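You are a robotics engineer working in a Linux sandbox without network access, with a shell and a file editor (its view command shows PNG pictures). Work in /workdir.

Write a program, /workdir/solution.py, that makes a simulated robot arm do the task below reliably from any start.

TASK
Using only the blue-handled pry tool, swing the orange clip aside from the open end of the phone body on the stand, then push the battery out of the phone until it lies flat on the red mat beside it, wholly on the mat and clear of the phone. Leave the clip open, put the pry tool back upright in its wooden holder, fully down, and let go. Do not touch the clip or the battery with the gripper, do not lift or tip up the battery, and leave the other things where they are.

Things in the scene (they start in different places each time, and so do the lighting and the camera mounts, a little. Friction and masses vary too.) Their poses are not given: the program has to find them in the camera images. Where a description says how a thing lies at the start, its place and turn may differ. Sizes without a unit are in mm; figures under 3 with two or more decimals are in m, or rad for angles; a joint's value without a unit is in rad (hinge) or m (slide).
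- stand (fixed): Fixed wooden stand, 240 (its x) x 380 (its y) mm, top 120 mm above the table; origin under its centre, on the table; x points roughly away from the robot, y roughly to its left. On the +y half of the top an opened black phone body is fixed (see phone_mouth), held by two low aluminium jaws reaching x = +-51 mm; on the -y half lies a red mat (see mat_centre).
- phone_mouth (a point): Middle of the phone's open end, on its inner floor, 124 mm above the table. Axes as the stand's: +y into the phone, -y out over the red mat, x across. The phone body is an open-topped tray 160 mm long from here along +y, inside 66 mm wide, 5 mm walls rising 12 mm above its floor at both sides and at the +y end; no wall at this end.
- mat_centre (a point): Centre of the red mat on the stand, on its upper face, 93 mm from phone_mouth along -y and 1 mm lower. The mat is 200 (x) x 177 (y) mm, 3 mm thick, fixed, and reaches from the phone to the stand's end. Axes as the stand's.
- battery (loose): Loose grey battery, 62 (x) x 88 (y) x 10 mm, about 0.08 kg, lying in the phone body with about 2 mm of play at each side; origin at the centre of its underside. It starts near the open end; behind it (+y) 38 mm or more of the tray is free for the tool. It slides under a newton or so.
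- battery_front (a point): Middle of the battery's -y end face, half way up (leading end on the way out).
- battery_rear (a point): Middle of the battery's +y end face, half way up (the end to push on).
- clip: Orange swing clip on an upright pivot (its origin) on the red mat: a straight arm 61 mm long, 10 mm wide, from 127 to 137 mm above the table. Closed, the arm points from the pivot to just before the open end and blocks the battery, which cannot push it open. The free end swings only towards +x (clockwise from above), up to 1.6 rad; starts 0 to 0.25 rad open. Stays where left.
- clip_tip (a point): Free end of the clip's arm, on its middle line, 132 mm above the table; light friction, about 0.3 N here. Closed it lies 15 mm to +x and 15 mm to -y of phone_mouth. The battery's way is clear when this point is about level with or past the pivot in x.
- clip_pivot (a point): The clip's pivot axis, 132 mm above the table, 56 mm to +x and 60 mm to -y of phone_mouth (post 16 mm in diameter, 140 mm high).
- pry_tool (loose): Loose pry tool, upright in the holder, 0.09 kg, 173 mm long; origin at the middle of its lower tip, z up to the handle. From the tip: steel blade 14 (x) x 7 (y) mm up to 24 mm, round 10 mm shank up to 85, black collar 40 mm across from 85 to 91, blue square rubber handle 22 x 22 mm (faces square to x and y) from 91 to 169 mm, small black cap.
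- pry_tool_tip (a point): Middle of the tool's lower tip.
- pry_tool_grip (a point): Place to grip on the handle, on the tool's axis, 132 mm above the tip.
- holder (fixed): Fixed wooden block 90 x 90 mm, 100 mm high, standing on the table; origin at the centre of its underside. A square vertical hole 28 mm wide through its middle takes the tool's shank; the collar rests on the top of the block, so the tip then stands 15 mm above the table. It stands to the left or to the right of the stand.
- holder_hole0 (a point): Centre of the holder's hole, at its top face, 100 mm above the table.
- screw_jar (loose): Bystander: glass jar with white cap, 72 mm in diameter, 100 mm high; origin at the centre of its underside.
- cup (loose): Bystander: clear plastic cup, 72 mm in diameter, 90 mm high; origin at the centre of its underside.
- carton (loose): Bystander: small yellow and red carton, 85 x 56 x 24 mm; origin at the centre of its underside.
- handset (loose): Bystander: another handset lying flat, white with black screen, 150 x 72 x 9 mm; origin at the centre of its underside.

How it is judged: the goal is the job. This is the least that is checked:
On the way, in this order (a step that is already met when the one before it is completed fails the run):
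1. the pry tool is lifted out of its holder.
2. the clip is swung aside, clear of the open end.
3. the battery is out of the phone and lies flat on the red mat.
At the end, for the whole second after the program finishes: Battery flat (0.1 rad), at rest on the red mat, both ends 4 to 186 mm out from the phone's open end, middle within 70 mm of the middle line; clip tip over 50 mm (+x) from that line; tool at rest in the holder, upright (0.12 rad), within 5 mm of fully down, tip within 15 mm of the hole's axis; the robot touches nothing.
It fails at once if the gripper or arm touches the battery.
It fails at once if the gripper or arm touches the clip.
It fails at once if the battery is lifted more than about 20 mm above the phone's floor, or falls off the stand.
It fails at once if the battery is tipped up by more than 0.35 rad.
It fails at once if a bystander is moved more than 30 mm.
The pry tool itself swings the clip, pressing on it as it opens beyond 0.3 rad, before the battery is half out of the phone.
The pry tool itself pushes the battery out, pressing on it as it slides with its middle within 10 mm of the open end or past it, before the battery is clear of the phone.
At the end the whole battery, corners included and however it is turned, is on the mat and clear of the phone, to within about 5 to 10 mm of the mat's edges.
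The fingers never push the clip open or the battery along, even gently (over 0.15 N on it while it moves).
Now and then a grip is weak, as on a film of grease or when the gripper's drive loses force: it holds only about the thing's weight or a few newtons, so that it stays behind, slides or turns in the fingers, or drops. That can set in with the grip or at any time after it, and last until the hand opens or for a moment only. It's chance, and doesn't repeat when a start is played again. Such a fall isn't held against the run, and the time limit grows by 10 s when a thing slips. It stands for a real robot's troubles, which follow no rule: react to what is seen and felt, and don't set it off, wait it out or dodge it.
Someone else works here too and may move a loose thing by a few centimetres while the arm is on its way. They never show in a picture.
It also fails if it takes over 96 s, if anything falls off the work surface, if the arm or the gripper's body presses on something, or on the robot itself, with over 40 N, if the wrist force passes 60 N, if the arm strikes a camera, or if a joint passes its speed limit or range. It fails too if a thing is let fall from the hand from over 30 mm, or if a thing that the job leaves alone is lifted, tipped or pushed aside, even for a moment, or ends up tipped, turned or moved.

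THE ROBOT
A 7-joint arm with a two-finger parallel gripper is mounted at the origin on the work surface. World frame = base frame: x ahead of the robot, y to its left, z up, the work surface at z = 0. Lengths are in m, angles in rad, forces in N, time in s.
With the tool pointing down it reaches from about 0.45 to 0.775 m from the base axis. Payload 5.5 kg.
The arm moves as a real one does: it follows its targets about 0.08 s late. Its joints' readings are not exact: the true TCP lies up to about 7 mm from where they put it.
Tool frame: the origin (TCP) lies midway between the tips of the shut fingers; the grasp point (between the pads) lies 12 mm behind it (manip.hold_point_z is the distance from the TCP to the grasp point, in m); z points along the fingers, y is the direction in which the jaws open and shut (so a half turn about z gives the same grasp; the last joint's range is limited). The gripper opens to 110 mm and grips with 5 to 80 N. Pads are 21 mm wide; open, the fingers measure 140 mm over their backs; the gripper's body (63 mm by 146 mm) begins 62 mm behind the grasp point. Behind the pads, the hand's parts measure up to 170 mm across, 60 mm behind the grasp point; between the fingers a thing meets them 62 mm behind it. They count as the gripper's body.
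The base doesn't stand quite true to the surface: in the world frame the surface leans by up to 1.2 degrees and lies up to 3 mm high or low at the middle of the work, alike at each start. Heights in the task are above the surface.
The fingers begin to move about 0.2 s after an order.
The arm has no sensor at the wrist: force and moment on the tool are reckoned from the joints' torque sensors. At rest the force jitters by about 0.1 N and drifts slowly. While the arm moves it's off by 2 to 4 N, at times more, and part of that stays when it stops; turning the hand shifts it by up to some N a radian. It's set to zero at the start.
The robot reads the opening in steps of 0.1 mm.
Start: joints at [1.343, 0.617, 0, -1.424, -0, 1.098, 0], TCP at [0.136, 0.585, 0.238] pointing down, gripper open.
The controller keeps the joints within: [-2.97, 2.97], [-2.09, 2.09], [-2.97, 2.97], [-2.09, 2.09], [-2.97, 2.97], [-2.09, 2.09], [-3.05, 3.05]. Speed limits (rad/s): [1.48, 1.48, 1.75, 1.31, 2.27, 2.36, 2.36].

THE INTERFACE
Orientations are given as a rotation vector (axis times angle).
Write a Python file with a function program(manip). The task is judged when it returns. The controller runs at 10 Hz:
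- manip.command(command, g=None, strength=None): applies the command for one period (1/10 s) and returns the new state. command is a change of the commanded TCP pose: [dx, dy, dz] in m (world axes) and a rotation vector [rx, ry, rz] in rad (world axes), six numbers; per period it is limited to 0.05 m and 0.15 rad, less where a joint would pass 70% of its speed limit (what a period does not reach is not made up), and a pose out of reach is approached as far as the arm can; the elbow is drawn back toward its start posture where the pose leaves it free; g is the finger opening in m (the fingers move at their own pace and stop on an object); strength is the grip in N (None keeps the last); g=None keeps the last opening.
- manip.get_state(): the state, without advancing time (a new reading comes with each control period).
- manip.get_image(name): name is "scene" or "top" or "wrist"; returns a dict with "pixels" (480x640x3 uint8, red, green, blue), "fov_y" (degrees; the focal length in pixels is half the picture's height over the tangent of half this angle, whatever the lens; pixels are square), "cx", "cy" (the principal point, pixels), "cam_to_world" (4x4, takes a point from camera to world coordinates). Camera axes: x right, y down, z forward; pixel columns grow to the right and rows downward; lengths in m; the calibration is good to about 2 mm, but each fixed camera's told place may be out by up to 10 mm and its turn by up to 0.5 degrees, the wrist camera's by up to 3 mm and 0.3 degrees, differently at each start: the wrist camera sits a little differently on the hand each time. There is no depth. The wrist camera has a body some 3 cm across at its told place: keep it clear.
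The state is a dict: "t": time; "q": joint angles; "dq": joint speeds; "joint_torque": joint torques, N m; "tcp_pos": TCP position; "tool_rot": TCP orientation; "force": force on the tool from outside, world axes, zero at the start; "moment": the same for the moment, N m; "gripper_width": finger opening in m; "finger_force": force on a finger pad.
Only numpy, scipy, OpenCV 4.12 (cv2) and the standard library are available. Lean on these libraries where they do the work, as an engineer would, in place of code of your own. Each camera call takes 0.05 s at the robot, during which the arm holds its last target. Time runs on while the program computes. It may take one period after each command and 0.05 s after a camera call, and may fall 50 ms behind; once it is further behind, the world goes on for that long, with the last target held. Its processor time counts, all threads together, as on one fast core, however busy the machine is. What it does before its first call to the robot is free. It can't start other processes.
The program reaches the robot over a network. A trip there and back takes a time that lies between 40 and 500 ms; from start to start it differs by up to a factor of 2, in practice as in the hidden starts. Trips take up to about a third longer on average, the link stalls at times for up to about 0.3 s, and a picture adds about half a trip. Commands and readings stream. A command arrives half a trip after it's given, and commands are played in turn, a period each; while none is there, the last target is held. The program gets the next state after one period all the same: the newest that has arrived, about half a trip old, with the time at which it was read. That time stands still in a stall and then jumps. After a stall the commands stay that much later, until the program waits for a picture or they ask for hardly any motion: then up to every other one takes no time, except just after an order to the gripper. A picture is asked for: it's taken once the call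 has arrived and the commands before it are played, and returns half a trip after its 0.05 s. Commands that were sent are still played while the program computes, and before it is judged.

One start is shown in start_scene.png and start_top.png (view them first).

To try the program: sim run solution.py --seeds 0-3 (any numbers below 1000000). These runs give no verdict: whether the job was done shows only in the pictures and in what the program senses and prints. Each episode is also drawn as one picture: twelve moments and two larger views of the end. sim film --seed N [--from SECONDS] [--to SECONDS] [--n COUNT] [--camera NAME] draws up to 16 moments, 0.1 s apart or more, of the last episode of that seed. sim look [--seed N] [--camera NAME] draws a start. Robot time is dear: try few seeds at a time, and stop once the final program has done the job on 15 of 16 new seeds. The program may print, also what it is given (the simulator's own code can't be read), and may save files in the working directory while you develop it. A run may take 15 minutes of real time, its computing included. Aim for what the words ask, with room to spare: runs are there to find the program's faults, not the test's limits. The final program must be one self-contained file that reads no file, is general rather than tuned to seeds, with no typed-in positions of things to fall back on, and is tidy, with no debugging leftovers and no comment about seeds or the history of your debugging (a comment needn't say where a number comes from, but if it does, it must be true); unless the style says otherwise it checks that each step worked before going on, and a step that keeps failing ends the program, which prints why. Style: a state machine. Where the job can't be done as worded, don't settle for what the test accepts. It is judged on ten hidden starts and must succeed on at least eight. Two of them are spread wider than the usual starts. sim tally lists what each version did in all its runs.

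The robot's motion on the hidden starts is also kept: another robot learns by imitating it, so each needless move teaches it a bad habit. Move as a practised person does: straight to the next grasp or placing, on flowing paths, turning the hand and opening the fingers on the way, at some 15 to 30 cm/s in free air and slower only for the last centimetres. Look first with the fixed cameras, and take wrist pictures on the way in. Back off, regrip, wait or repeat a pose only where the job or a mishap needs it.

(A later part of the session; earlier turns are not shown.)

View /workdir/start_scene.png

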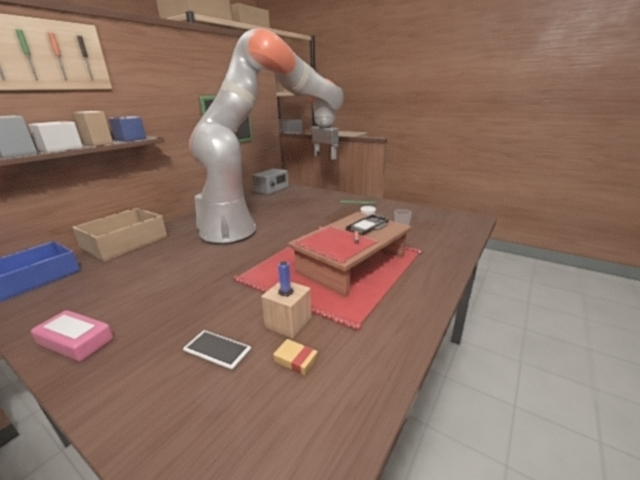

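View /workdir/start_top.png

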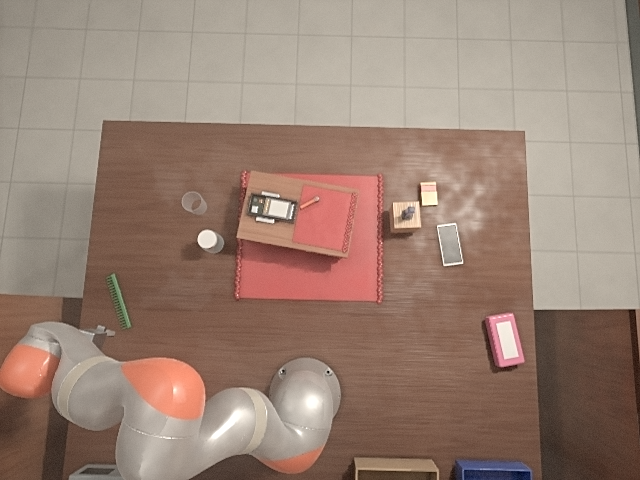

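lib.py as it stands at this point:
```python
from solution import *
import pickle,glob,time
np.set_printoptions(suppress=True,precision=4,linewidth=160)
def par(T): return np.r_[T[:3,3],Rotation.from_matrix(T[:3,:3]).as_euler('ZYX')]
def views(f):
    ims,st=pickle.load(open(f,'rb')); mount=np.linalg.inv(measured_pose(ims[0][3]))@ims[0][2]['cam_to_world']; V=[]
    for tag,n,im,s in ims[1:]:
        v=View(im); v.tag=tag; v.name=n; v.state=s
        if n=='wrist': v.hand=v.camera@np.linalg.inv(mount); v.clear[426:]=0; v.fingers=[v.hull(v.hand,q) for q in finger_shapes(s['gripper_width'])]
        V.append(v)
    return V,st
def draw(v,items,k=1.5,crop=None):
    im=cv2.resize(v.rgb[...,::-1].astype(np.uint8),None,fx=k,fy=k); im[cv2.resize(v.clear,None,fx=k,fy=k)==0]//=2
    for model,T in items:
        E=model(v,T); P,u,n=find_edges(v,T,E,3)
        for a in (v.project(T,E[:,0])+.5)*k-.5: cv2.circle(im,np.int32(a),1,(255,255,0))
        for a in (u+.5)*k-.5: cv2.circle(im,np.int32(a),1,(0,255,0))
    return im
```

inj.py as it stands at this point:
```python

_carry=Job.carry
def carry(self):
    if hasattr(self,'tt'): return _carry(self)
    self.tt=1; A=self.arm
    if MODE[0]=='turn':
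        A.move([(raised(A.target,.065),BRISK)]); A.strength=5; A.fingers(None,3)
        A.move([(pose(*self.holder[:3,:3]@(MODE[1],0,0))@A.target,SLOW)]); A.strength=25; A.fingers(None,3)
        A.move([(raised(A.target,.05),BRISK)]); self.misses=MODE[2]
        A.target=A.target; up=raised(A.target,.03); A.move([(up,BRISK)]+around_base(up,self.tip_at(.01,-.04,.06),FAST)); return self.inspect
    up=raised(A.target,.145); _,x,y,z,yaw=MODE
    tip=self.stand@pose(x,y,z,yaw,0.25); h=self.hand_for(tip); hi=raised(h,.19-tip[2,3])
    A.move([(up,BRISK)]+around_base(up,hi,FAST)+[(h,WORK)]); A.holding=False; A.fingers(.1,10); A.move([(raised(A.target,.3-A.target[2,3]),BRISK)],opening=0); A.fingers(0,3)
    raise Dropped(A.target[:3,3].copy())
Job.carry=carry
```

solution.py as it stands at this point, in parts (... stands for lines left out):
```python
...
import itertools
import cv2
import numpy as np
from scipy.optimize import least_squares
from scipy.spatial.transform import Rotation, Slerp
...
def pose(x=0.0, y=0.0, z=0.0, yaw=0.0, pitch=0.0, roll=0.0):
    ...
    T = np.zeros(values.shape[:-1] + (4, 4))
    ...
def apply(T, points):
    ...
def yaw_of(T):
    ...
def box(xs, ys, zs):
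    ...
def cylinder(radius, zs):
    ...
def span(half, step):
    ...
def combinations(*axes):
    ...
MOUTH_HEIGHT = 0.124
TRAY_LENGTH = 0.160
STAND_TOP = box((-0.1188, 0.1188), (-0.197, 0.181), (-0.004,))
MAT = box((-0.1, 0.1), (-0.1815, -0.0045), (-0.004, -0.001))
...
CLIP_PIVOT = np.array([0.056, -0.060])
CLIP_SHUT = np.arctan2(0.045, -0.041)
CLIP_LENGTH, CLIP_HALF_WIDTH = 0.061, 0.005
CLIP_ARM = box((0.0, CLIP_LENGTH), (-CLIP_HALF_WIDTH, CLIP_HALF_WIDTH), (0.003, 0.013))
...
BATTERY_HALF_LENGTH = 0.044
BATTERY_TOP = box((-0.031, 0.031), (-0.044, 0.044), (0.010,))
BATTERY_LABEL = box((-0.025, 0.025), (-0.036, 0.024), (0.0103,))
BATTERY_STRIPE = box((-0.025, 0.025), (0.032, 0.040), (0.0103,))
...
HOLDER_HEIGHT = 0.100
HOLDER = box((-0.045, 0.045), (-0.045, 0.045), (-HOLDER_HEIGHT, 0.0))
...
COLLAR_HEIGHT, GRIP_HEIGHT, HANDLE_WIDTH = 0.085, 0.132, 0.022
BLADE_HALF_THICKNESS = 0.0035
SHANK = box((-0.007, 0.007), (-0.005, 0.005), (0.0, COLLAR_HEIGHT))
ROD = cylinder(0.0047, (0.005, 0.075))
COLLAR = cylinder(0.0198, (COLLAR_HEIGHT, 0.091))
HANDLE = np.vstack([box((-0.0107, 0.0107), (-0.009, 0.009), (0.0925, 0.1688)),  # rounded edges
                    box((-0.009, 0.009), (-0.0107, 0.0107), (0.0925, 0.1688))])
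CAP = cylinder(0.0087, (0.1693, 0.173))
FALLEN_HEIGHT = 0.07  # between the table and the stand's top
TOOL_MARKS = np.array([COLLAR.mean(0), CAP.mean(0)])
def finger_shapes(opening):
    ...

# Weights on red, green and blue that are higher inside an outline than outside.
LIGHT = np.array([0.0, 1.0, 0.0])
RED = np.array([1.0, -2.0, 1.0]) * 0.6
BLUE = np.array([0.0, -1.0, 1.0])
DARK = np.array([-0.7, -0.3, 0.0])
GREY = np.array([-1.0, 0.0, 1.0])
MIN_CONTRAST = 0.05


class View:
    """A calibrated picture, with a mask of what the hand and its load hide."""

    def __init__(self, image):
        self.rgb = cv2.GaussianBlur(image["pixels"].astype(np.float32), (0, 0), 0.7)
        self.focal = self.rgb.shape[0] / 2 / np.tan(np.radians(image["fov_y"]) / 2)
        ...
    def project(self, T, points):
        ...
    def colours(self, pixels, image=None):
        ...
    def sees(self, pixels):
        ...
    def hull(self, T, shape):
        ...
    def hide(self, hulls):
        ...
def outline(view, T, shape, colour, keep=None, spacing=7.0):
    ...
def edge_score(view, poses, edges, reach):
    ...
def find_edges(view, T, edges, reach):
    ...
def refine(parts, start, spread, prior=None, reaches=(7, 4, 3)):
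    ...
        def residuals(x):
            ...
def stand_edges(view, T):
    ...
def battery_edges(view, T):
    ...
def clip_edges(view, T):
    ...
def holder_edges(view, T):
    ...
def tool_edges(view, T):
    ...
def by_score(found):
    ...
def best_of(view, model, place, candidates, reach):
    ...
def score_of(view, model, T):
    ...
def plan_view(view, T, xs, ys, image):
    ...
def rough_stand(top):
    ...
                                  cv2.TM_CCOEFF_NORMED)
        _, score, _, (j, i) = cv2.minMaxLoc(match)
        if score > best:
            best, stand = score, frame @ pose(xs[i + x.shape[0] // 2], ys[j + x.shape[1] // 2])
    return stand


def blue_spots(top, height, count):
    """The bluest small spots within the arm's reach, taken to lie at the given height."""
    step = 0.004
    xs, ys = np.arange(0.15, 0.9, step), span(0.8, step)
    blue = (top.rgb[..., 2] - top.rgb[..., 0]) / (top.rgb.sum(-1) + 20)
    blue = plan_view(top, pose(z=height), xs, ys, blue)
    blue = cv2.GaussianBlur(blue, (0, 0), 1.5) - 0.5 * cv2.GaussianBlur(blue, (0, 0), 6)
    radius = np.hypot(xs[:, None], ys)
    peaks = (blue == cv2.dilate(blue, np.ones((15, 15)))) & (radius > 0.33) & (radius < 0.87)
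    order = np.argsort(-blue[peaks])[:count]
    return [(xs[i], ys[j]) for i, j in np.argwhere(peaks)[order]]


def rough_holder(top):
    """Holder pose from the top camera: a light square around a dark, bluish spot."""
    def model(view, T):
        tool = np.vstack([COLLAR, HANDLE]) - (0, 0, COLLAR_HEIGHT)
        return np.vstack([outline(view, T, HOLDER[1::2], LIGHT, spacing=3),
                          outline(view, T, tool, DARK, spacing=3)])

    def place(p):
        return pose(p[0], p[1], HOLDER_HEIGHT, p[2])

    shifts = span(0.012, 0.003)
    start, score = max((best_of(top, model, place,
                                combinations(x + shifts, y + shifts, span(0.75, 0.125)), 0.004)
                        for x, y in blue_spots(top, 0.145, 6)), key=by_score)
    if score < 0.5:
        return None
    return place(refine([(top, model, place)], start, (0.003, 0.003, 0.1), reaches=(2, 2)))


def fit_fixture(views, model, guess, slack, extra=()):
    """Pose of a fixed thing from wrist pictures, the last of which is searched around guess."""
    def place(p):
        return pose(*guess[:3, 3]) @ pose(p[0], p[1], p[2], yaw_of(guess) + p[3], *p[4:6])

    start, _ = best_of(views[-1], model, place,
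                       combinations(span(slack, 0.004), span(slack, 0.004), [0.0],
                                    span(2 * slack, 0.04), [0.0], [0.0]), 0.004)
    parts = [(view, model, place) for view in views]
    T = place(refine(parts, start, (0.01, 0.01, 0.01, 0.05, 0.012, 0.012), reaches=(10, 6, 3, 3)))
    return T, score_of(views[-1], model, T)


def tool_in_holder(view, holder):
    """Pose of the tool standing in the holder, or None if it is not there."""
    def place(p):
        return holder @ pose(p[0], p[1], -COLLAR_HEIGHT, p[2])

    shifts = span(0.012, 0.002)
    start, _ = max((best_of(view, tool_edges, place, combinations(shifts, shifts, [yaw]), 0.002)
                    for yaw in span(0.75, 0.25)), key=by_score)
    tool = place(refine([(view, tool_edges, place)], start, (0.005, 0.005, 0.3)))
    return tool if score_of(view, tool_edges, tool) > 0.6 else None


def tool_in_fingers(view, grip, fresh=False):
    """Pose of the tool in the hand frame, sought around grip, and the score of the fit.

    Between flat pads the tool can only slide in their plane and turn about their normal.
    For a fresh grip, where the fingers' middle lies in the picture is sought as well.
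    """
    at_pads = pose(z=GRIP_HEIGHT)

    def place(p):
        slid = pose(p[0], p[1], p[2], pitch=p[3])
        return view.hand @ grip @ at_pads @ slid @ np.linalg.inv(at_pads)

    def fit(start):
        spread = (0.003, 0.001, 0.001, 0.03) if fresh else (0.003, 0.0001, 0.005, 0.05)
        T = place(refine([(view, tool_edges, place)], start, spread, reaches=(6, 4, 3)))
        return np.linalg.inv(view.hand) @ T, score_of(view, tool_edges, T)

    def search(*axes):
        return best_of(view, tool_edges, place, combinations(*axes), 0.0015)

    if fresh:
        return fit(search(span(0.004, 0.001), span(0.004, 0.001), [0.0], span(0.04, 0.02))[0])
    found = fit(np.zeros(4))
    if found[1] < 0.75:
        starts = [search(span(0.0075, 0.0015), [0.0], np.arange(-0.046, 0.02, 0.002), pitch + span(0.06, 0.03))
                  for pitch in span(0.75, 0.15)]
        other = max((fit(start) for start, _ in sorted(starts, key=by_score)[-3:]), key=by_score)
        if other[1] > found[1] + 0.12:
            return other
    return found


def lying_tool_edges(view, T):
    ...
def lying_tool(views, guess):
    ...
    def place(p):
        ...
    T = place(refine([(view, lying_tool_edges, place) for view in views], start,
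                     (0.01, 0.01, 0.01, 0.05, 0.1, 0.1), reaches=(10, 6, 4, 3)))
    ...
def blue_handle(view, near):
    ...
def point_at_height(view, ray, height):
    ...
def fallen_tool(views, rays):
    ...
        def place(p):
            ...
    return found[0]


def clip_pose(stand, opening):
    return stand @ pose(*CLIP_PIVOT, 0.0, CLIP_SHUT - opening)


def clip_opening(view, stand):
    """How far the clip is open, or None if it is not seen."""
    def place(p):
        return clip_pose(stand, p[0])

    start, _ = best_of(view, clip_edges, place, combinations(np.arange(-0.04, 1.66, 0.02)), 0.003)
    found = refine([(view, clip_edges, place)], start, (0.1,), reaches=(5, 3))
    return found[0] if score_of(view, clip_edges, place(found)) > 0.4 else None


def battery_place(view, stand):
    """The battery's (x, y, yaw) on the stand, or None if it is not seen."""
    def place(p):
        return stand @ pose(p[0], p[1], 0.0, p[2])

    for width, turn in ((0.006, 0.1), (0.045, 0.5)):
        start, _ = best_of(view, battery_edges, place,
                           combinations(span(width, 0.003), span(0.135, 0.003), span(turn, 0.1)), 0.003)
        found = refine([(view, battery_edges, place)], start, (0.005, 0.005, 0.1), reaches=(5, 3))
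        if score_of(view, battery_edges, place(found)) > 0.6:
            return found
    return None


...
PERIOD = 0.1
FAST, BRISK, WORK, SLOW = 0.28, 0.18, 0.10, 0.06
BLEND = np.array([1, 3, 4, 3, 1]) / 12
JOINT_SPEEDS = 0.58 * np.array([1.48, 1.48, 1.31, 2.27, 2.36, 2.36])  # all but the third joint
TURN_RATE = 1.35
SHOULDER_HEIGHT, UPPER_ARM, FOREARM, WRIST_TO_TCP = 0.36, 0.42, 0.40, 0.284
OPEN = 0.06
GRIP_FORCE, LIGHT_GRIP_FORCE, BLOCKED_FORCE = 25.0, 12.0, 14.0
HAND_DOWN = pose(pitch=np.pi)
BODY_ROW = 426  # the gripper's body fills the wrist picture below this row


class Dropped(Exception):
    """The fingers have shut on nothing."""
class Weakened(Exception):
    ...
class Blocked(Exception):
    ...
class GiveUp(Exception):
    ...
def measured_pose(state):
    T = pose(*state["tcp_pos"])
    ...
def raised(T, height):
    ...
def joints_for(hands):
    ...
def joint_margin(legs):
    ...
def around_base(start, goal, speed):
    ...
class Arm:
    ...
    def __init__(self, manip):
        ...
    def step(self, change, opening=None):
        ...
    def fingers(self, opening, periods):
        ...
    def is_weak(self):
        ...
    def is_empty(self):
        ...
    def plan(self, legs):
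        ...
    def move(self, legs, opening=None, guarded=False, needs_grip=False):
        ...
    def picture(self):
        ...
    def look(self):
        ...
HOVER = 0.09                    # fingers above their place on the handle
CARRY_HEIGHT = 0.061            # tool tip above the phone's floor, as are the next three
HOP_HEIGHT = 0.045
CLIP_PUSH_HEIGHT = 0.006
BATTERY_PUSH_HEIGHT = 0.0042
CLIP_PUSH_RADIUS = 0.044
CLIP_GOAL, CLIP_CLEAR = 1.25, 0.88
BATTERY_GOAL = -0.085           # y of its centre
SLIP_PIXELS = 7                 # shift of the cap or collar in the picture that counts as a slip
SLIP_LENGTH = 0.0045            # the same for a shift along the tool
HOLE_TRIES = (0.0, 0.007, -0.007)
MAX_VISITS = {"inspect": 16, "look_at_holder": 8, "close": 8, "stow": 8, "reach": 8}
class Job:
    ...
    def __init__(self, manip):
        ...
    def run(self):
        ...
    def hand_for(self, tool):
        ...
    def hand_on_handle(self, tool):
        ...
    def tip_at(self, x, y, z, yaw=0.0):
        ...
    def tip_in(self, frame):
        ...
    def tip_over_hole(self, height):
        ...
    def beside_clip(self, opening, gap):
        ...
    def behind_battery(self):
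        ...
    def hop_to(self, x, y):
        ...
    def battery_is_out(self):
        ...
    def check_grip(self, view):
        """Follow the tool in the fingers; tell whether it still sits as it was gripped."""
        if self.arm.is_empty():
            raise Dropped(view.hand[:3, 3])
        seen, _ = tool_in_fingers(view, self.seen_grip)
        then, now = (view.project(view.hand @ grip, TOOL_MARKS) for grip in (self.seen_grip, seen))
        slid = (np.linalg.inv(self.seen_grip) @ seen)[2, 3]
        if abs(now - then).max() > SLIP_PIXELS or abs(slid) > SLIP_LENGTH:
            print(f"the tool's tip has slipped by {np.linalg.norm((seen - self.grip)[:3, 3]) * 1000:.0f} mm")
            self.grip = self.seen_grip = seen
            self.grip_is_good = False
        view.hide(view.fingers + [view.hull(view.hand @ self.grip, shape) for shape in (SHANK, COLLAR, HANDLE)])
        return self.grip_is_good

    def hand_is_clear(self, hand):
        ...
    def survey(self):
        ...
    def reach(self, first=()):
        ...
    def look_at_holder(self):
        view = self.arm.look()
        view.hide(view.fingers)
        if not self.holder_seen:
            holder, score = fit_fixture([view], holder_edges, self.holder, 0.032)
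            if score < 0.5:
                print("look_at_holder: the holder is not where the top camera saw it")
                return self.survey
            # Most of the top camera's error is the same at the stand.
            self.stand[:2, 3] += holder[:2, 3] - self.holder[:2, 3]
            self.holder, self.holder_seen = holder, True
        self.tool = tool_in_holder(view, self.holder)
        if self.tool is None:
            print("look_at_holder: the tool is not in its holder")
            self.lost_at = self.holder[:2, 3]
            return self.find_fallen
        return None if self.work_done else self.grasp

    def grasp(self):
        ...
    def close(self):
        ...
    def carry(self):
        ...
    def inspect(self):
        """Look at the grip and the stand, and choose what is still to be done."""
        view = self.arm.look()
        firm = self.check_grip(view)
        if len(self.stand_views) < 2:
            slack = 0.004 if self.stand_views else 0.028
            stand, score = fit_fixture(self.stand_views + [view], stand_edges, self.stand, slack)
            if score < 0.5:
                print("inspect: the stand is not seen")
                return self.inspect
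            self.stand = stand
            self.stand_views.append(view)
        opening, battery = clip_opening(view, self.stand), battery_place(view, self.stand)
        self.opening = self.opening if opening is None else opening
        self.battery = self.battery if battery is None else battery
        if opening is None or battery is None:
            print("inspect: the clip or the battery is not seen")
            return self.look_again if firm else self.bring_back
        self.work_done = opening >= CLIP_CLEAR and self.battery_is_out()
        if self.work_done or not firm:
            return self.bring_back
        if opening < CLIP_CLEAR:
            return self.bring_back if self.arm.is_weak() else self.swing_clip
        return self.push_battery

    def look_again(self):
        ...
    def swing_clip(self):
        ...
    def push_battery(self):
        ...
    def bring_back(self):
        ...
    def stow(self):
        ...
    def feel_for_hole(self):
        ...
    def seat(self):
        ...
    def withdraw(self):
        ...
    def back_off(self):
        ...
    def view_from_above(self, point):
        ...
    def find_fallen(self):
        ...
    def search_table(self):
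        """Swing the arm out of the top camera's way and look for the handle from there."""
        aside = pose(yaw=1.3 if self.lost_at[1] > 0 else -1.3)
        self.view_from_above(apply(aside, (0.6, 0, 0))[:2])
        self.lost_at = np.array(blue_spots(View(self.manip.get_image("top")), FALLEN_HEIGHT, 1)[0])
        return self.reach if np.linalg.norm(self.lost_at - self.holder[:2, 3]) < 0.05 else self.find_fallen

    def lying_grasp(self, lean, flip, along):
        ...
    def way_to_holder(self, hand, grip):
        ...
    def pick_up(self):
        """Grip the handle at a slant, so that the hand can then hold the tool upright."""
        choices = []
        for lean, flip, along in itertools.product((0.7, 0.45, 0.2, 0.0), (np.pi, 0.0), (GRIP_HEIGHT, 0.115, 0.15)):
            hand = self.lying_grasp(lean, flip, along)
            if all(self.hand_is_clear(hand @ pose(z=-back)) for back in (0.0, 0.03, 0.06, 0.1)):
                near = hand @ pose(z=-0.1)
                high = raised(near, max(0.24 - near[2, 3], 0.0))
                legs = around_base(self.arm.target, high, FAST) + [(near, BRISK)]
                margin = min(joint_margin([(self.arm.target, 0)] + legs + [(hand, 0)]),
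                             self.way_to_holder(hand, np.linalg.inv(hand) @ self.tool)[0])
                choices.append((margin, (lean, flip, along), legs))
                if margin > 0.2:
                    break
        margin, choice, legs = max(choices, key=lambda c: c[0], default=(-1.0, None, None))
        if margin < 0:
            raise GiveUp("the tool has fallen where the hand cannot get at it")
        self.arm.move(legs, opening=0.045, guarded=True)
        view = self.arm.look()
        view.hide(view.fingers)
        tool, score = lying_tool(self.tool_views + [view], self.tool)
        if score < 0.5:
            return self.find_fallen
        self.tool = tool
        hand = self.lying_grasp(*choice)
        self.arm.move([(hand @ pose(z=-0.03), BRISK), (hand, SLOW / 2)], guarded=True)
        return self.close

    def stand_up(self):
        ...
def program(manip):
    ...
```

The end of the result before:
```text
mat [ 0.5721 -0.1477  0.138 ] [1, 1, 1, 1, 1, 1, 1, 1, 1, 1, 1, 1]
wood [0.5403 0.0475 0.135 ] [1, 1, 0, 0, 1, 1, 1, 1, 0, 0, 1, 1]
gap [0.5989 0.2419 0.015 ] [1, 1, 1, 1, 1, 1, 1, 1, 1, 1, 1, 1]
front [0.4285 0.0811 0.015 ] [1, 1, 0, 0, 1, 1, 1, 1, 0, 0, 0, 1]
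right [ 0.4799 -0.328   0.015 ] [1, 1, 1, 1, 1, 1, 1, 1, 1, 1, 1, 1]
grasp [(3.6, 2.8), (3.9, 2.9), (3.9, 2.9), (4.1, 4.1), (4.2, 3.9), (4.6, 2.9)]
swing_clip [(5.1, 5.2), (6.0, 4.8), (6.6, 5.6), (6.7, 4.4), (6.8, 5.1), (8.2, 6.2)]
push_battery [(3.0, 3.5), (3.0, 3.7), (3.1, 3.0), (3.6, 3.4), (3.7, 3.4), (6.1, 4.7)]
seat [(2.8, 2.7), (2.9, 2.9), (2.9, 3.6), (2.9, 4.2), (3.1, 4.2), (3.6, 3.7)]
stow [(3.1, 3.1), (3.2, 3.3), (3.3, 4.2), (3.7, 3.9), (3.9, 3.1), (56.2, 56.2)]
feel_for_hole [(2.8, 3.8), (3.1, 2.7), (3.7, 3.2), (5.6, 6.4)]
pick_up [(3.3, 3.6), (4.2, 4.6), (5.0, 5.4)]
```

```bash
cd /workdir; sed -i 's/25.0, 12.0, 14.0/25.0, 12.0, 16.0/' p2.py; cat p1.py p2.py > solution.py
python3 - <<'E'
s=open('inj.py').read()
s=s.replace("    if MODE[0]=='turn':","""    if MODE[0]=='slide':
        global HOLE_TRIES
        HOLE_TRIES=(0.014,0.0,-0.007)
        A.holding=False; A.fingers(.04,4); A.move([(raised(A.target,.03),WORK)]); A.fingers(0,9); A.holding=True
        _s=Job.withdraw
        def withdraw(self):
            global HOLE_TRIES
            HOLE_TRIES=(0,.007,-.007); return _s(self)
        Job.withdraw=withdraw
        return _carry(self)
    if MODE[0]=='turn':""")
open('inj.py','w').write(s)
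E
. ./inj.sh; inj 19 "('slide',)" | grep -v "clip_op\|battery_pl"; cat solution.py dbg.py > dev.py; sim run dev.py --seeds 20-29 > o.txt; grep -v "^          \| w=0\.\|printed\|drawn" o.txt; python3 - <<'E'
import re
t=open('/workdir/o.txt').read()
for k in('fit_fixture','tool_in_holder','tool_in_fingers','clip_opening','battery_place'):
    print(k,sorted(float(x) for x in re.findall(k+r'.*, ([\d.]+)\)\n',t))[:5])
print(re.findall(r'clip_opening \((1[\d.]+|0\.[5-9]\d*)',t))
E
```

```text
seed 19: ran (38.5 s, 0.77 s of it while the program computed)
  peaks (forces smoothed over 0.04 s; joint_speed as a share of its limit): {'wrist_N': 24.45, 'joint_speed': 0.54}
  printed:
    0.2 survey w=0.1105 ff=0.0
    2.9 look_at_holder w=0.0600 ff=0.0
          fit_fixture (([ 0.6047,  0.3469,  0.0999, -0.0683, -0.0152, -0.0007]), 0.87)
          tool_in_holder (([-0.    ,  0.0016, -0.085 , -0.094 ,  0.    ,  0.    ]), 0.8)
    3.2 grasp w=0.0600 ff=0.0
    4.3 close w=0.0600 ff=0.0
          tool_in_fingers (([-0.0019,  0.0012,  0.1209,  0.    , -0.0249, -0.    ]), 0.89)
    5.1 carry w=0.0219 ff=25.0
    9.7 inspect w=0.0219 ff=25.0
          tool_in_fingers (([-0.0015,  0.0012,  0.1522,  0.    , -0.0236, -0.    ]), 0.87)
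    the tool's tip has slipped by 33 mm
          fit_fixture (([ 0.5999,  0.032 ,  0.1265, -0.1836, -0.0316,  0.0044]), 0.95)
    10.4 bring_back w=0.0219 ff=25.0
    12.3 stow w=0.0219 ff=25.0
          tool_in_fingers (([-0.0018,  0.0012,  0.1516,  0.    , -0.0234, -0.    ]), 0.88)
    12.6 feel_for_hole w=0.0219 ff=25.0
    feel_for_hole: ran into something
    14.2 back_off w=0.0220 ff=12.0
    14.9 stow w=0.0220 ff=12.0
          tool_in_fingers (([-0.0008,  0.0011,  0.148 ,  0.    , -0.0177, -0.    ]), 0.88)
    the tool's tip has slipped by 4 mm
    15.2 feel_for_hole w=0.0220 ff=12.0
          tool_in_fingers (([-0.0006,  0.0011,  0.1482,  0.    , -0.017 , -0.    ]), 0.86)
    17.4 seat w=0.0220 ff=12.0
    18.7 withdraw w=0.0220 ff=12.0
    19.5 look_at_holder w=0.0600 ff=0.0
          tool_in_holder (([ 0.0006,  0.    , -0.085 , -0.0129,  0.    ,  0.    ]), 0.85)
    19.8 grasp w=0.0600 ff=0.0
    20.9 close w=0.0600 ff=0.0
          tool_in_fingers (([-0.0021,  0.0011,  0.1211,  0.    , -0.0229,  0.    ]), 0.91)
    21.6 carry w=0.0219 ff=25.0
    24.1 inspect w=0.0219 ff=25.0
          tool_in_fingers (([-0.002 ,  0.0011,  0.1216,  0.    , -0.0235, -0.    ]), 0.95)
          fit_fixture (([ 0.5998,  0.032 ,  0.1267, -0.1831, -0.0348,  0.004 ]), 0.96)
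    24.4 swing_clip w=0.0219 ff=25.0
    28.6 inspect w=0.0219 ff=25.0
          tool_in_fingers (([-0.0019,  0.0012,  0.1217,  0.    , -0.0238,  0.    ]), 0.85)
    28.8 push_battery w=0.0219 ff=25.0
    31.5 inspect w=0.0219 ff=25.0
          tool_in_fingers (([-0.0019,  0.0011,  0.1213, -0.    , -0.0223,  0.    ]), 0.95)
    31.8 bring_back w=0.0219 ff=25.0
    33.9 stow w=0.0219 ff=25.0
          tool_in_fingers (([-0.0022,  0.0011,  0.1217,  0.    , -0.0256,  0.    ]), 0.96)
    34.1 seat w=0.0219 ff=25.0
    35.9 withdraw w=0.0219 ff=25.0
    36.9 look_at_holder w=0.0600 ff=0.0
          tool_in_holder (([ 0.0008,  0.0002, -0.085 , -0.0178,  0.    ,  0.    ]), 0.86)
    done: the clip is open, the battery is on the mat, the tool is in its holder
seed 19 drawn, picture: /workdir/pics/film_36_19.png
1 run
seed 20: ran (22.38 s, 0.43 s of it while the program computed)
  peaks (forces smoothed over 0.04 s; joint_speed as a share of its limit): {'wrist_N': 2.7, 'joint_speed': 0.54}
    done: the clip is open, the battery is on the mat, the tool is in its holder
seed 21: ran (24.92 s, 0.42 s of it while the program computed)
  peaks (forces smoothed over 0.04 s; joint_speed as a share of its limit): {'wrist_N': 3.07, 'joint_speed': 0.54}
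    done: the clip is open, the battery is on the mat, the tool is in its holder
seed 22: ran (26.56 s, 0.41 s of it while the program computed)
  peaks (forces smoothed over 0.04 s; joint_speed as a share of its limit): {'wrist_N': 6.22, 'joint_speed': 0.54}
    done: the clip is open, the battery is on the mat, the tool is in its holder
seed 23: ran (23.68 s, 0.35 s of it while the program computed)
  peaks (forces smoothed over 0.04 s; joint_speed as a share of its limit): {'wrist_N': 6.17, 'joint_speed': 0.54}
    close: the grip is weak
    done: the clip is open, the battery is on the mat, the tool is in its holder
seed 24: ran (22.46 s, 0.33 s of it while the program computed)
  peaks (forces smoothed over 0.04 s; joint_speed as a share of its limit): {'wrist_N': 2.69, 'joint_speed': 0.55}
    done: the clip is open, the battery is on the mat, the tool is in its holder
seed 25: ran (3.18 s, 0.63 s of it while the program computed)
  peaks (forces smoothed over 0.04 s; joint_speed as a share of its limit): {'wrist_N': 0.03, 'joint_speed': 0.0}
    survey: the stand or the holder is not seen
    survey: the stand or the holder is not seen
    survey: the stand or the holder is not seen
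    survey: the stand or the holder is not seen
    survey: the stand or the holder is not seen
    stopped: the step 'survey' keeps failing
seed 26: ran (24.69 s, 0.34 s of it while the program computed)
  peaks (forces smoothed over 0.04 s; joint_speed as a share of its limit): {'wrist_N': 2.61, 'joint_speed': 0.54}
    done: the clip is open, the battery is on the mat, the tool is in its holder
seed 27: ran (22.14 s, 0.39 s of it while the program computed)
  peaks (forces smoothed over 0.04 s; joint_speed as a share of its limit): {'wrist_N': 3.78, 'joint_speed': 0.55}
    done: the clip is open, the battery is on the mat, the tool is in its holder
seed 28: ran (25.22 s, 0.4 s of it while the program computed)
  peaks (forces smoothed over 0.04 s; joint_speed as a share of its limit): {'wrist_N': 2.72, 'joint_speed': 0.54}
    done: the clip is open, the battery is on the mat, the tool is in its holder
seed 29: ran (22.62 s, 0.33 s of it while the program computed)
  peaks (forces smoothed over 0.04 s; joint_speed as a share of its limit): {'wrist_N': 2.68, 'joint_speed': 0.55}
    done: the clip is open, the battery is on the mat, the tool is in its holder
10 run
fit_fixture [0.69, 0.78, 0.78, 0.79, 0.83]
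tool_in_holder [0.79, 0.79, 0.81, 0.82, 0.83]
tool_in_fingers [0.75, 0.82, 0.83, 0.83, 0.84]
clip_opening [0.58, 0.85, 0.85, 0.85, 0.87]
battery_place [0.98, 0.98, 0.98, 0.98, 0.98]
['1.15', '1.17', '1.12', '1.14', '1.12', '1.13', '1.13', '1.17', '1.12', '1.14', '1.04', '1.07', '1.26', '1.24', '1.12', '1.14', '1.13', '1.14']
```

```bash
cd /workdir; cat > t17.py <<'E'
from lib import *
import solution as S
tops=[View(pickle.load(open(f'data/s{i}.pkl','rb'))['top']) for i in range(12)]
for f in sorted(glob.glob('data/log_1*')):
    V,st=views(f); tops.append(V[0])
    if not st: cv2.imwrite('m.png',cv2.resize(V[0].rgb[...,::-1].astype(np.uint8),None,fx=2,fy=2)); print('bad',len(tops)-1,rough_stand(V[0]),blue_spots(V[0],.145,6))
pickle.dump(tops,open('data/tops.pk','wb'))
bo=S.best_of
def b(*a):
    r=bo(*a); L.append(round(float(r[1]),2)); return r
S.best_of=b
for i,v in enumerate(tops):
    L=[]; S.rough_holder(v); print(i,L)
E
python3 t17.py; grep -A32 "seed 22: ran" o.txt | cut -c1-130;  grep -A36 "seed 27: ran" o.txt | cut -c1-130
```

View /workdir/m.png

```text
bad 38 [[ 0.9992  0.04    0.      0.5842]
 [-0.04    0.9992  0.     -0.0194]
 [ 0.      0.      1.      0.124 ]
 [ 0.      0.      0.      1.    ]] [(np.float64(0.5980000000000004), np.float64(0.004)), (np.float64(0.5660000000000004), np.float64(0.008)), (np.float64(0.5740000000000004), np.float64(0.116)), (np.float64(0.3460000000000002), np.float64(0.616)), (np.float64(0.21800000000000005), np.float64(0.56)), (np.float64(0.42600000000000027), np.float64(0.324))]
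0 [0.94, 0.33, 0.25, 0.49, 0.2, 0.14]
1 [0.81, 0.34, 0.37, 0.39, 0.24, 0.14]
2 [0.91, 0.49, 0.21, 0.34, 0.19, 0.16]
3 [0.91, 0.19, 0.34, 0.17, 0.28, 0.28]
4 [0.96, 0.26, 0.28, 0.19, 0.44, 0.14]
5 [0.98, 0.28, 0.39, 0.21, 0.2, 0.23]
6 [0.96, 0.31, 0.3, 0.42, 0.14, 0.2]
7 [0.96, 0.21, 0.19, 0.2, 0.37, 0.26]
8 [0.83, 0.25, 0.23, 0.4, 0.22, 0.3]
9 [0.82, 0.18, 0.35, 0.37, 0.34, 0.14]
10 [0.97, 0.36, 0.26, 0.25, 0.18, 0.38]
11 [0.99, 0.32, 0.37, 0.3, 0.17, 0.15]
12 [0.9, 0.49, 0.21, 0.34, 0.2, 0.15]
13 [0.96, 0.2, 0.21, 0.19, 0.37, 0.26]
14 [0.83, 0.18, 0.27, 0.25, 0.42, 0.32]
15 [0.96, 0.3, 0.42, 0.31, 0.14, 0.2]
16 [0.92, 0.17, 0.37, 0.21, 0.35, 0.33]
17 [0.98, 0.43, 0.26, 0.34, 0.15, 0.2]
18 [0.96, 0.41, 0.27, 0.35, 0.13, 0.24]
19 [0.99, 0.42, 0.19, 0.21, 0.29, 0.15]
20 [0.79, 0.35, 0.26, 0.25, 0.34, 0.14]
21 [0.95, 0.3, 0.43, 0.32, 0.2, 0.16]
22 [1.0, 0.13, 0.18, 0.19, 0.29, 0.25]
23 [0.93, 0.47, 0.28, 0.18, 0.18, 0.13]
24 [1.0, 0.13, 0.18, 0.19, 0.29, 0.25]
25 [0.99, 0.42, 0.19, 0.21, 0.29, 0.15]
26 [0.95, 0.3, 0.43, 0.32, 0.2, 0.16]
27 [0.98, 0.29, 0.4, 0.2, 0.19, 0.23]
28 [0.98, 0.29, 0.4, 0.2, 0.19, 0.23]
29 [0.9, 0.49, 0.21, 0.34, 0.2, 0.15]
30 [0.98, 0.29, 0.4, 0.2, 0.19, 0.23]
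31 [0.98, 0.29, 0.4, 0.2, 0.19, 0.23]
32 [0.98, 0.29, 0.4, 0.2, 0.19, 0.23]
33 [0.93, 0.47, 0.28, 0.18, 0.18, 0.13]
34 [0.87, 0.25, 0.27, 0.23, 0.17, 0.43]
35 [1.0, 0.29, 0.25, 0.27, 0.19, 0.37]
36 [0.96, 0.41, 0.28, 0.19, 0.16, 0.18]
37 [0.88, 0.36, 0.29, 0.18, 0.17, 0.17]
38 [0.29, 0.21, 0.39, 0.16, 0.17, 0.23]
39 [0.29, 0.42, 0.3, 0.96, 0.28, 0.16]
40 [0.98, 0.43, 0.29, 0.11, 0.15, 0.19]
41 [0.92, 0.34, 0.26, 0.44, 0.12, 0.19]
42 [0.99, 0.39, 0.24, 0.35, 0.15, 0.17]
43 [0.34, 0.26, 0.3, 0.26, 0.13, 1.0]
seed 22: ran (26.56 s, 0.41 s of it while the program computed)
  peaks (forces smoothed over 0.04 s; joint_speed as a share of its limit): {'wrist_N': 6.22, 'joint_speed': 0.54}
  printed:
    0.2 survey w=0.1105 ff=0.0
    5.9 look_at_holder w=0.0600 ff=0.0
          fit_fixture (array([ 0.5009, -0.4684,  0.1042, -0.0154, -0.0236, -0.0012]), 0.91)
          tool_in_holder (array([-0.0009,  0.0024, -0.085 , -0.102 ,  0.    ,  0.    ]), 0.87)
    6.4 grasp w=0.0600 ff=0.0
    7.5 close w=0.0600 ff=0.0
          tool_in_fingers (array([-0.0017, -0.0006,  0.1202,  0.    , -0.0209,  0.    ]), 0.96)
    8.3 carry w=0.0219 ff=24.9
    11.3 inspect w=0.0219 ff=24.9
          tool_in_fingers (array([-0.0019, -0.0006,  0.1228,  0.    , -0.033 , -0.    ]), 1.0)
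          fit_fixture (array([ 0.5661,  0.0474,  0.1252,  0.0587, -0.0328, -0.0031]), 0.99)
          clip_opening (0.03, 0.98)
          battery_place (array([-0.0003,  0.0667,  0.009 ]), 0.98)
    11.6 swing_clip w=0.0219 ff=24.9
    15.8 inspect w=0.0219 ff=24.9
          tool_in_fingers (array([-0.0019, -0.0006,  0.1229,  0.    , -0.033 , -0.    ]), 0.87)
          fit_fixture (array([ 0.566 ,  0.0475,  0.1243,  0.0589, -0.0241, -0.0017]), 0.78)
          clip_opening (1.12, 0.96)
          battery_place (array([-0.0009,  0.0678,  0.0096]), 1.0)
    16.2 push_battery w=0.0219 ff=24.9
    19.0 inspect w=0.0219 ff=24.9
          tool_in_fingers (array([-0.0019, -0.0006,  0.1232,  0.    , -0.035 ,  0.    ]), 1.0)
          clip_opening (1.13, 0.94)
          battery_place (array([-0.0009, -0.085 ,  0.0057]), 0.99)
    19.2 bring_back w=0.0219 ff=24.9
    21.9 stow w=0.0219 ff=24.9
          tool_in_fingers (array([-0.0019, -0.0006,  0.1218,  0.    , -0.0285,  0.    ]), 0.98)
    22.1 seat w=0.0219 ff=24.9
    23.9 withdraw w=0.0219 ff=24.9
    24.9 look_at_holder w=0.0600 ff=0.0
seed 27: ran (22.14 s, 0.39 s of it while the program computed)
  peaks (forces smoothed over 0.04 s; joint_speed as a share of its limit): {'wrist_N': 3.78, 'joint_speed': 0.55}
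  printed:
    0.2 survey w=0.1105 ff=0.0
    2.5 look_at_holder w=0.0600 ff=0.0
          fit_fixture (array([ 0.4746,  0.3614,  0.0956,  0.2534, -0.0171, -0.006 ]), 0.92)
          tool_in_holder (array([ 0.0005, -0.0002, -0.085 ,  0.088 ,  0.    ,  0.    ]), 0.88)
    2.8 grasp w=0.0600 ff=0.0
    3.9 close w=0.0600 ff=0.0
          tool_in_fingers (array([-0.0016, -0.002 ,  0.12  ,  0.    , -0.0184, -0.    ]), 0.98)
    4.6 carry w=0.0219 ff=25.0
    7.4 inspect w=0.0219 ff=25.0
          tool_in_fingers (array([-0.0015, -0.0021,  0.1215,  0.    , -0.0241, -0.    ]), 1.0)
          fit_fixture (array([ 0.6474,  0.0274,  0.1271, -0.0741, -0.0338, -0.0015]), 1.0)
          clip_opening (0.09, 0.96)
          battery_place (array([ 0.0006,  0.064 , -0.0021]), 0.98)
    7.7 swing_clip w=0.0219 ff=25.0
    11.9 inspect w=0.0219 ff=25.0
          tool_in_fingers (array([-0.0015, -0.0021,  0.1214,  0.    , -0.0236, -0.    ]), 0.85)
          fit_fixture (array([ 0.6473,  0.0275,  0.1273, -0.0737, -0.0331, -0.003 ]), 0.91)
          clip_opening (1.26, 0.58)
          battery_place (array([ 0.0004,  0.0649, -0.0037]), 0.99)
    12.2 push_battery w=0.0219 ff=25.0
    14.8 inspect w=0.0219 ff=25.0
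          tool_in_fingers (array([-0.0017, -0.0021,  0.1216,  0.    , -0.0255, -0.    ]), 1.0)
          clip_opening (1.24, 0.9)
          battery_place (array([ 0.0007, -0.0838, -0.0021]), 0.99)
    15.1 bring_back w=0.0219 ff=25.0
    17.4 stow w=0.0219 ff=25.0
          tool_in_fingers (array([-0.0016, -0.0021,  0.1204,  0.    , -0.0196, -0.    ]), 0.99)
    17.6 seat w=0.0219 ff=25.0
    19.4 withdraw w=0.0219 ff=25.0
    20.4 look_at_holder w=0.0600 ff=0.0
          tool_in_holder (array([ 0.0002,  0.0005, -0.085 ,  0.0094,  0.    ,  0.    ]), 0.88)
    done: the clip is open, the battery is on the mat, the tool is in its holder
seed 28: ran (25.22 s, 0.4 s of it while the program computed)
  peaks (forces smoothed over 0.04 s; joint_speed as a share of its limit): {'wrist_N': 2.72, 'joint_speed': 0.54}
```

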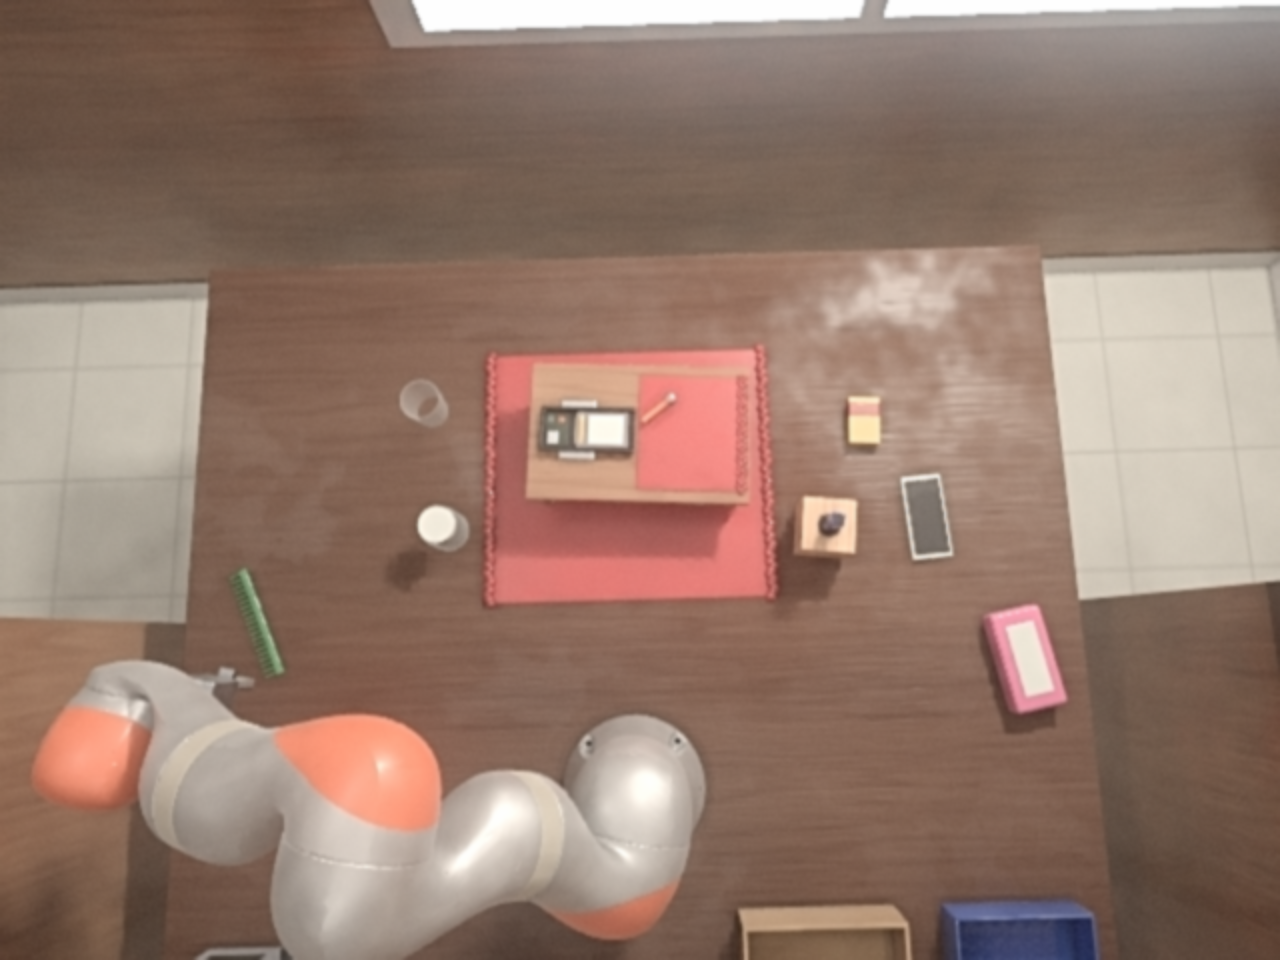

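```bash
cd /workdir; python3 - <<'E'
s=open('p1.py').read()
a=s.index("def blue_spots"); b=s.index("def rough_holder")
s=s[:a]+'''def spots(top, image, height, kernel, count):
    """The places within the arm's reach where a plan view answers a kernel most strongly."""
    xs, ys = np.arange(0.15, 0.9, SPOT_STEP), span(0.8, SPOT_STEP)
    answer = cv2.filter2D(plan_view(top, pose(z=height), xs, ys, image), -1, kernel)
    radius = np.hypot(xs[:, None], ys)
    peaks = (answer == cv2.dilate(answer, np.ones((15, 15)))) & (radius > 0.33) & (radius < 0.87)
    order = np.argsort(-answer[peaks])[:count]
    return [(xs[i], ys[j]) for i, j in np.argwhere(peaks)[order]]


def spot_kernel(inner, outer):
    """The mean over a disc less the mean over the ring around it."""
    radius = np.hypot(span(outer, SPOT_STEP)[:, None], span(outer, SPOT_STEP))
    disc, ring = radius < inner, (radius > inner + SPOT_STEP) & (radius < outer)
    return disc / disc.sum() - ring / ring.sum()


def bluest_spot(top):
    blue = (top.rgb[..., 2] - top.rgb[..., 1]) / (top.rgb.sum(-1) + 20)
    return np.array(spots(top, blue, FALLEN_HEIGHT, spot_kernel(0.013, 0.04), 1)[0])


'''+s[b:]
s=s.replace("around a dark, bluish spot","around a dark spot").replace("    shifts = span(0.012, 0.003)\n    start, score","    dark = spots(top, -np.log(top.rgb[..., 0] + 10), HOLDER_HEIGHT + 0.01, spot_kernel(0.019, 0.044), 8)\n    shifts = span(0.012, 0.003)\n    start, score").replace("for x, y in blue_spots(top, 0.145, 6))","for x, y in dark)").replace("    if score < 0.5:\n        return None\n    return place(refine([(top","    if score < 0.55:\n        return None\n    return place(refine([(top")
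s=s.replace("MIN_CONTRAST = 0.05\n","MIN_CONTRAST = 0.05\nSPOT_STEP = 0.004\n")
open('p1.py','w').write(s)
s=open('p2.py').read()
s=s.replace('np.array(blue_spots(View(self.manip.get_image("top")), FALLEN_HEIGHT, 1)[0])','bluest_spot(View(self.manip.get_image("top")))')
s=s.replace("        return self.reach if np.linalg.norm(self.lost_at - self.holder[:2, 3]) < 0.05 else self.find_fallen\n","        return self.find_fallen\n")
open('p2.py','w').write(s)
E
cat p1.py p2.py > solution.py; cat > t18.py <<'E'
from lib import *
import solution as S, itertools as it
tops=pickle.load(open('data/tops.pk','rb'))
bo=S.best_of
def b(*a):
    r=bo(*a); L.append(round(float(r[1]),2)); return r
S.best_of=b; o=[]
for i,v in enumerate(tops):
    L=[]; S.rough_holder(v); o.append((int(np.argmax(L)),max(L),sorted(L)[-2]))
print(o)
for f in sorted(glob.glob('data/log_1*'))[-10:]:
    ims,st=pickle.load(open(f,'rb'))
    if not st: continue
    print(round(st[-1][3]['t'],1),end=' ')
    for tag,g in it.groupby(st,key=lambda s:s[0]):
        F=np.array([s[3]['force'] for s in g])
        if tag in('close','swing_clip','push_battery','seat','carry'): print(tag[:5],np.ptp(F,axis=0).round(1),end=' ')
    print()
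E
python3 t18.py
```

```text
[(0, 0.94, 0.44), (1, 0.82, 0.36), (0, 0.91, 0.48), (0, 0.91, 0.35), (0, 0.96, 0.47), (0, 0.99, 0.38), (0, 0.95, 0.38), (0, 0.96, 0.39), (0, 0.82, 0.4), (0, 0.82, 0.37), (0, 0.96, 0.37), (0, 0.99, 0.42), (0, 0.91, 0.47), (0, 0.96, 0.39), (0, 0.82, 0.36), (0, 0.95, 0.38), (0, 0.92, 0.43), (0, 0.98, 0.36), (0, 0.95, 0.49), (0, 0.99, 0.45), (0, 0.79, 0.39), (0, 0.95, 0.45), (0, 1.0, 0.43), (0, 0.93, 0.32), (0, 1.0, 0.43), (0, 0.99, 0.45), (0, 0.95, 0.45), (0, 0.99, 0.39), (0, 0.99, 0.39), (0, 0.91, 0.47), (0, 0.99, 0.39), (0, 0.99, 0.39), (0, 0.99, 0.39), (0, 0.93, 0.32), (0, 0.88, 0.38), (0, 1.0, 0.41), (0, 0.97, 0.38), (0, 0.87, 0.41), (0, 1.0, 0.45), (0, 0.95, 0.39), (0, 0.98, 0.4), (0, 0.95, 0.39), (0, 1.0, 0.33), (0, 1.0, 0.4)]
20.7 close [1.  0.3 0.8] carry [4.6 6.2 4.5] swing [6.2 9.8 2.9] push_ [3.6 4.6 2.8] seat [2.9 1.9 3.7] 
23.3 close [0.9 0.3 4.2] carry [2.9 7.  6.4] swing [5.6 4.3 3.4] push_ [3.6 2.5 2.8] seat [2.3 2.5 3. ] 
22.1 close [0.9 0.6 3.9] carry [7.1 8.5 3.6] swing [8.7 7.6 2.7] push_ [3.2 3.  2.8] seat [4.1 1.7 2.8] 
24.9 close [0.2 0.8 1.1] carry [3.8 5.9 5.6] swing [5.6 4.3 2.7] push_ [3.2 2.9 3.3] seat [2.2 1.6 4.7] 
20.9 close [0.2 0.2 0.7] carry [3.7 3.9 3.1] swing [6.  5.  2.8] push_ [3.  3.3 3.5] seat [2.9 3.1 2.1] 
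20.4 close [0.4 0.4 0.6] carry [3.2 3.6 2.5] swing [5.  6.7 3.2] push_ [2.6 3.7 3. ] seat [2.2 1.7 4.2] 
23.0 close [1.7 0.7 1.9] carry [3.6 5.1 5.5] swing [3.8 3.1 3.5] push_ [3.2 3.4 3.3] seat [2.5 1.9 4.2] 
23.7 close [0.5 0.2 1.1] carry [3.  4.9 4.1] swing [3.9 2.7 3.4] push_ [2.6 3.6 4. ] seat [1.7 2.5 2.8] 
21.0 close [0.1 0.3 0.8] carry [3.3 7.  5. ] swing [9.3 5.7 4.1] push_ [2.6 1.7 2.6] seat [1.6 3.2 3.9]
```

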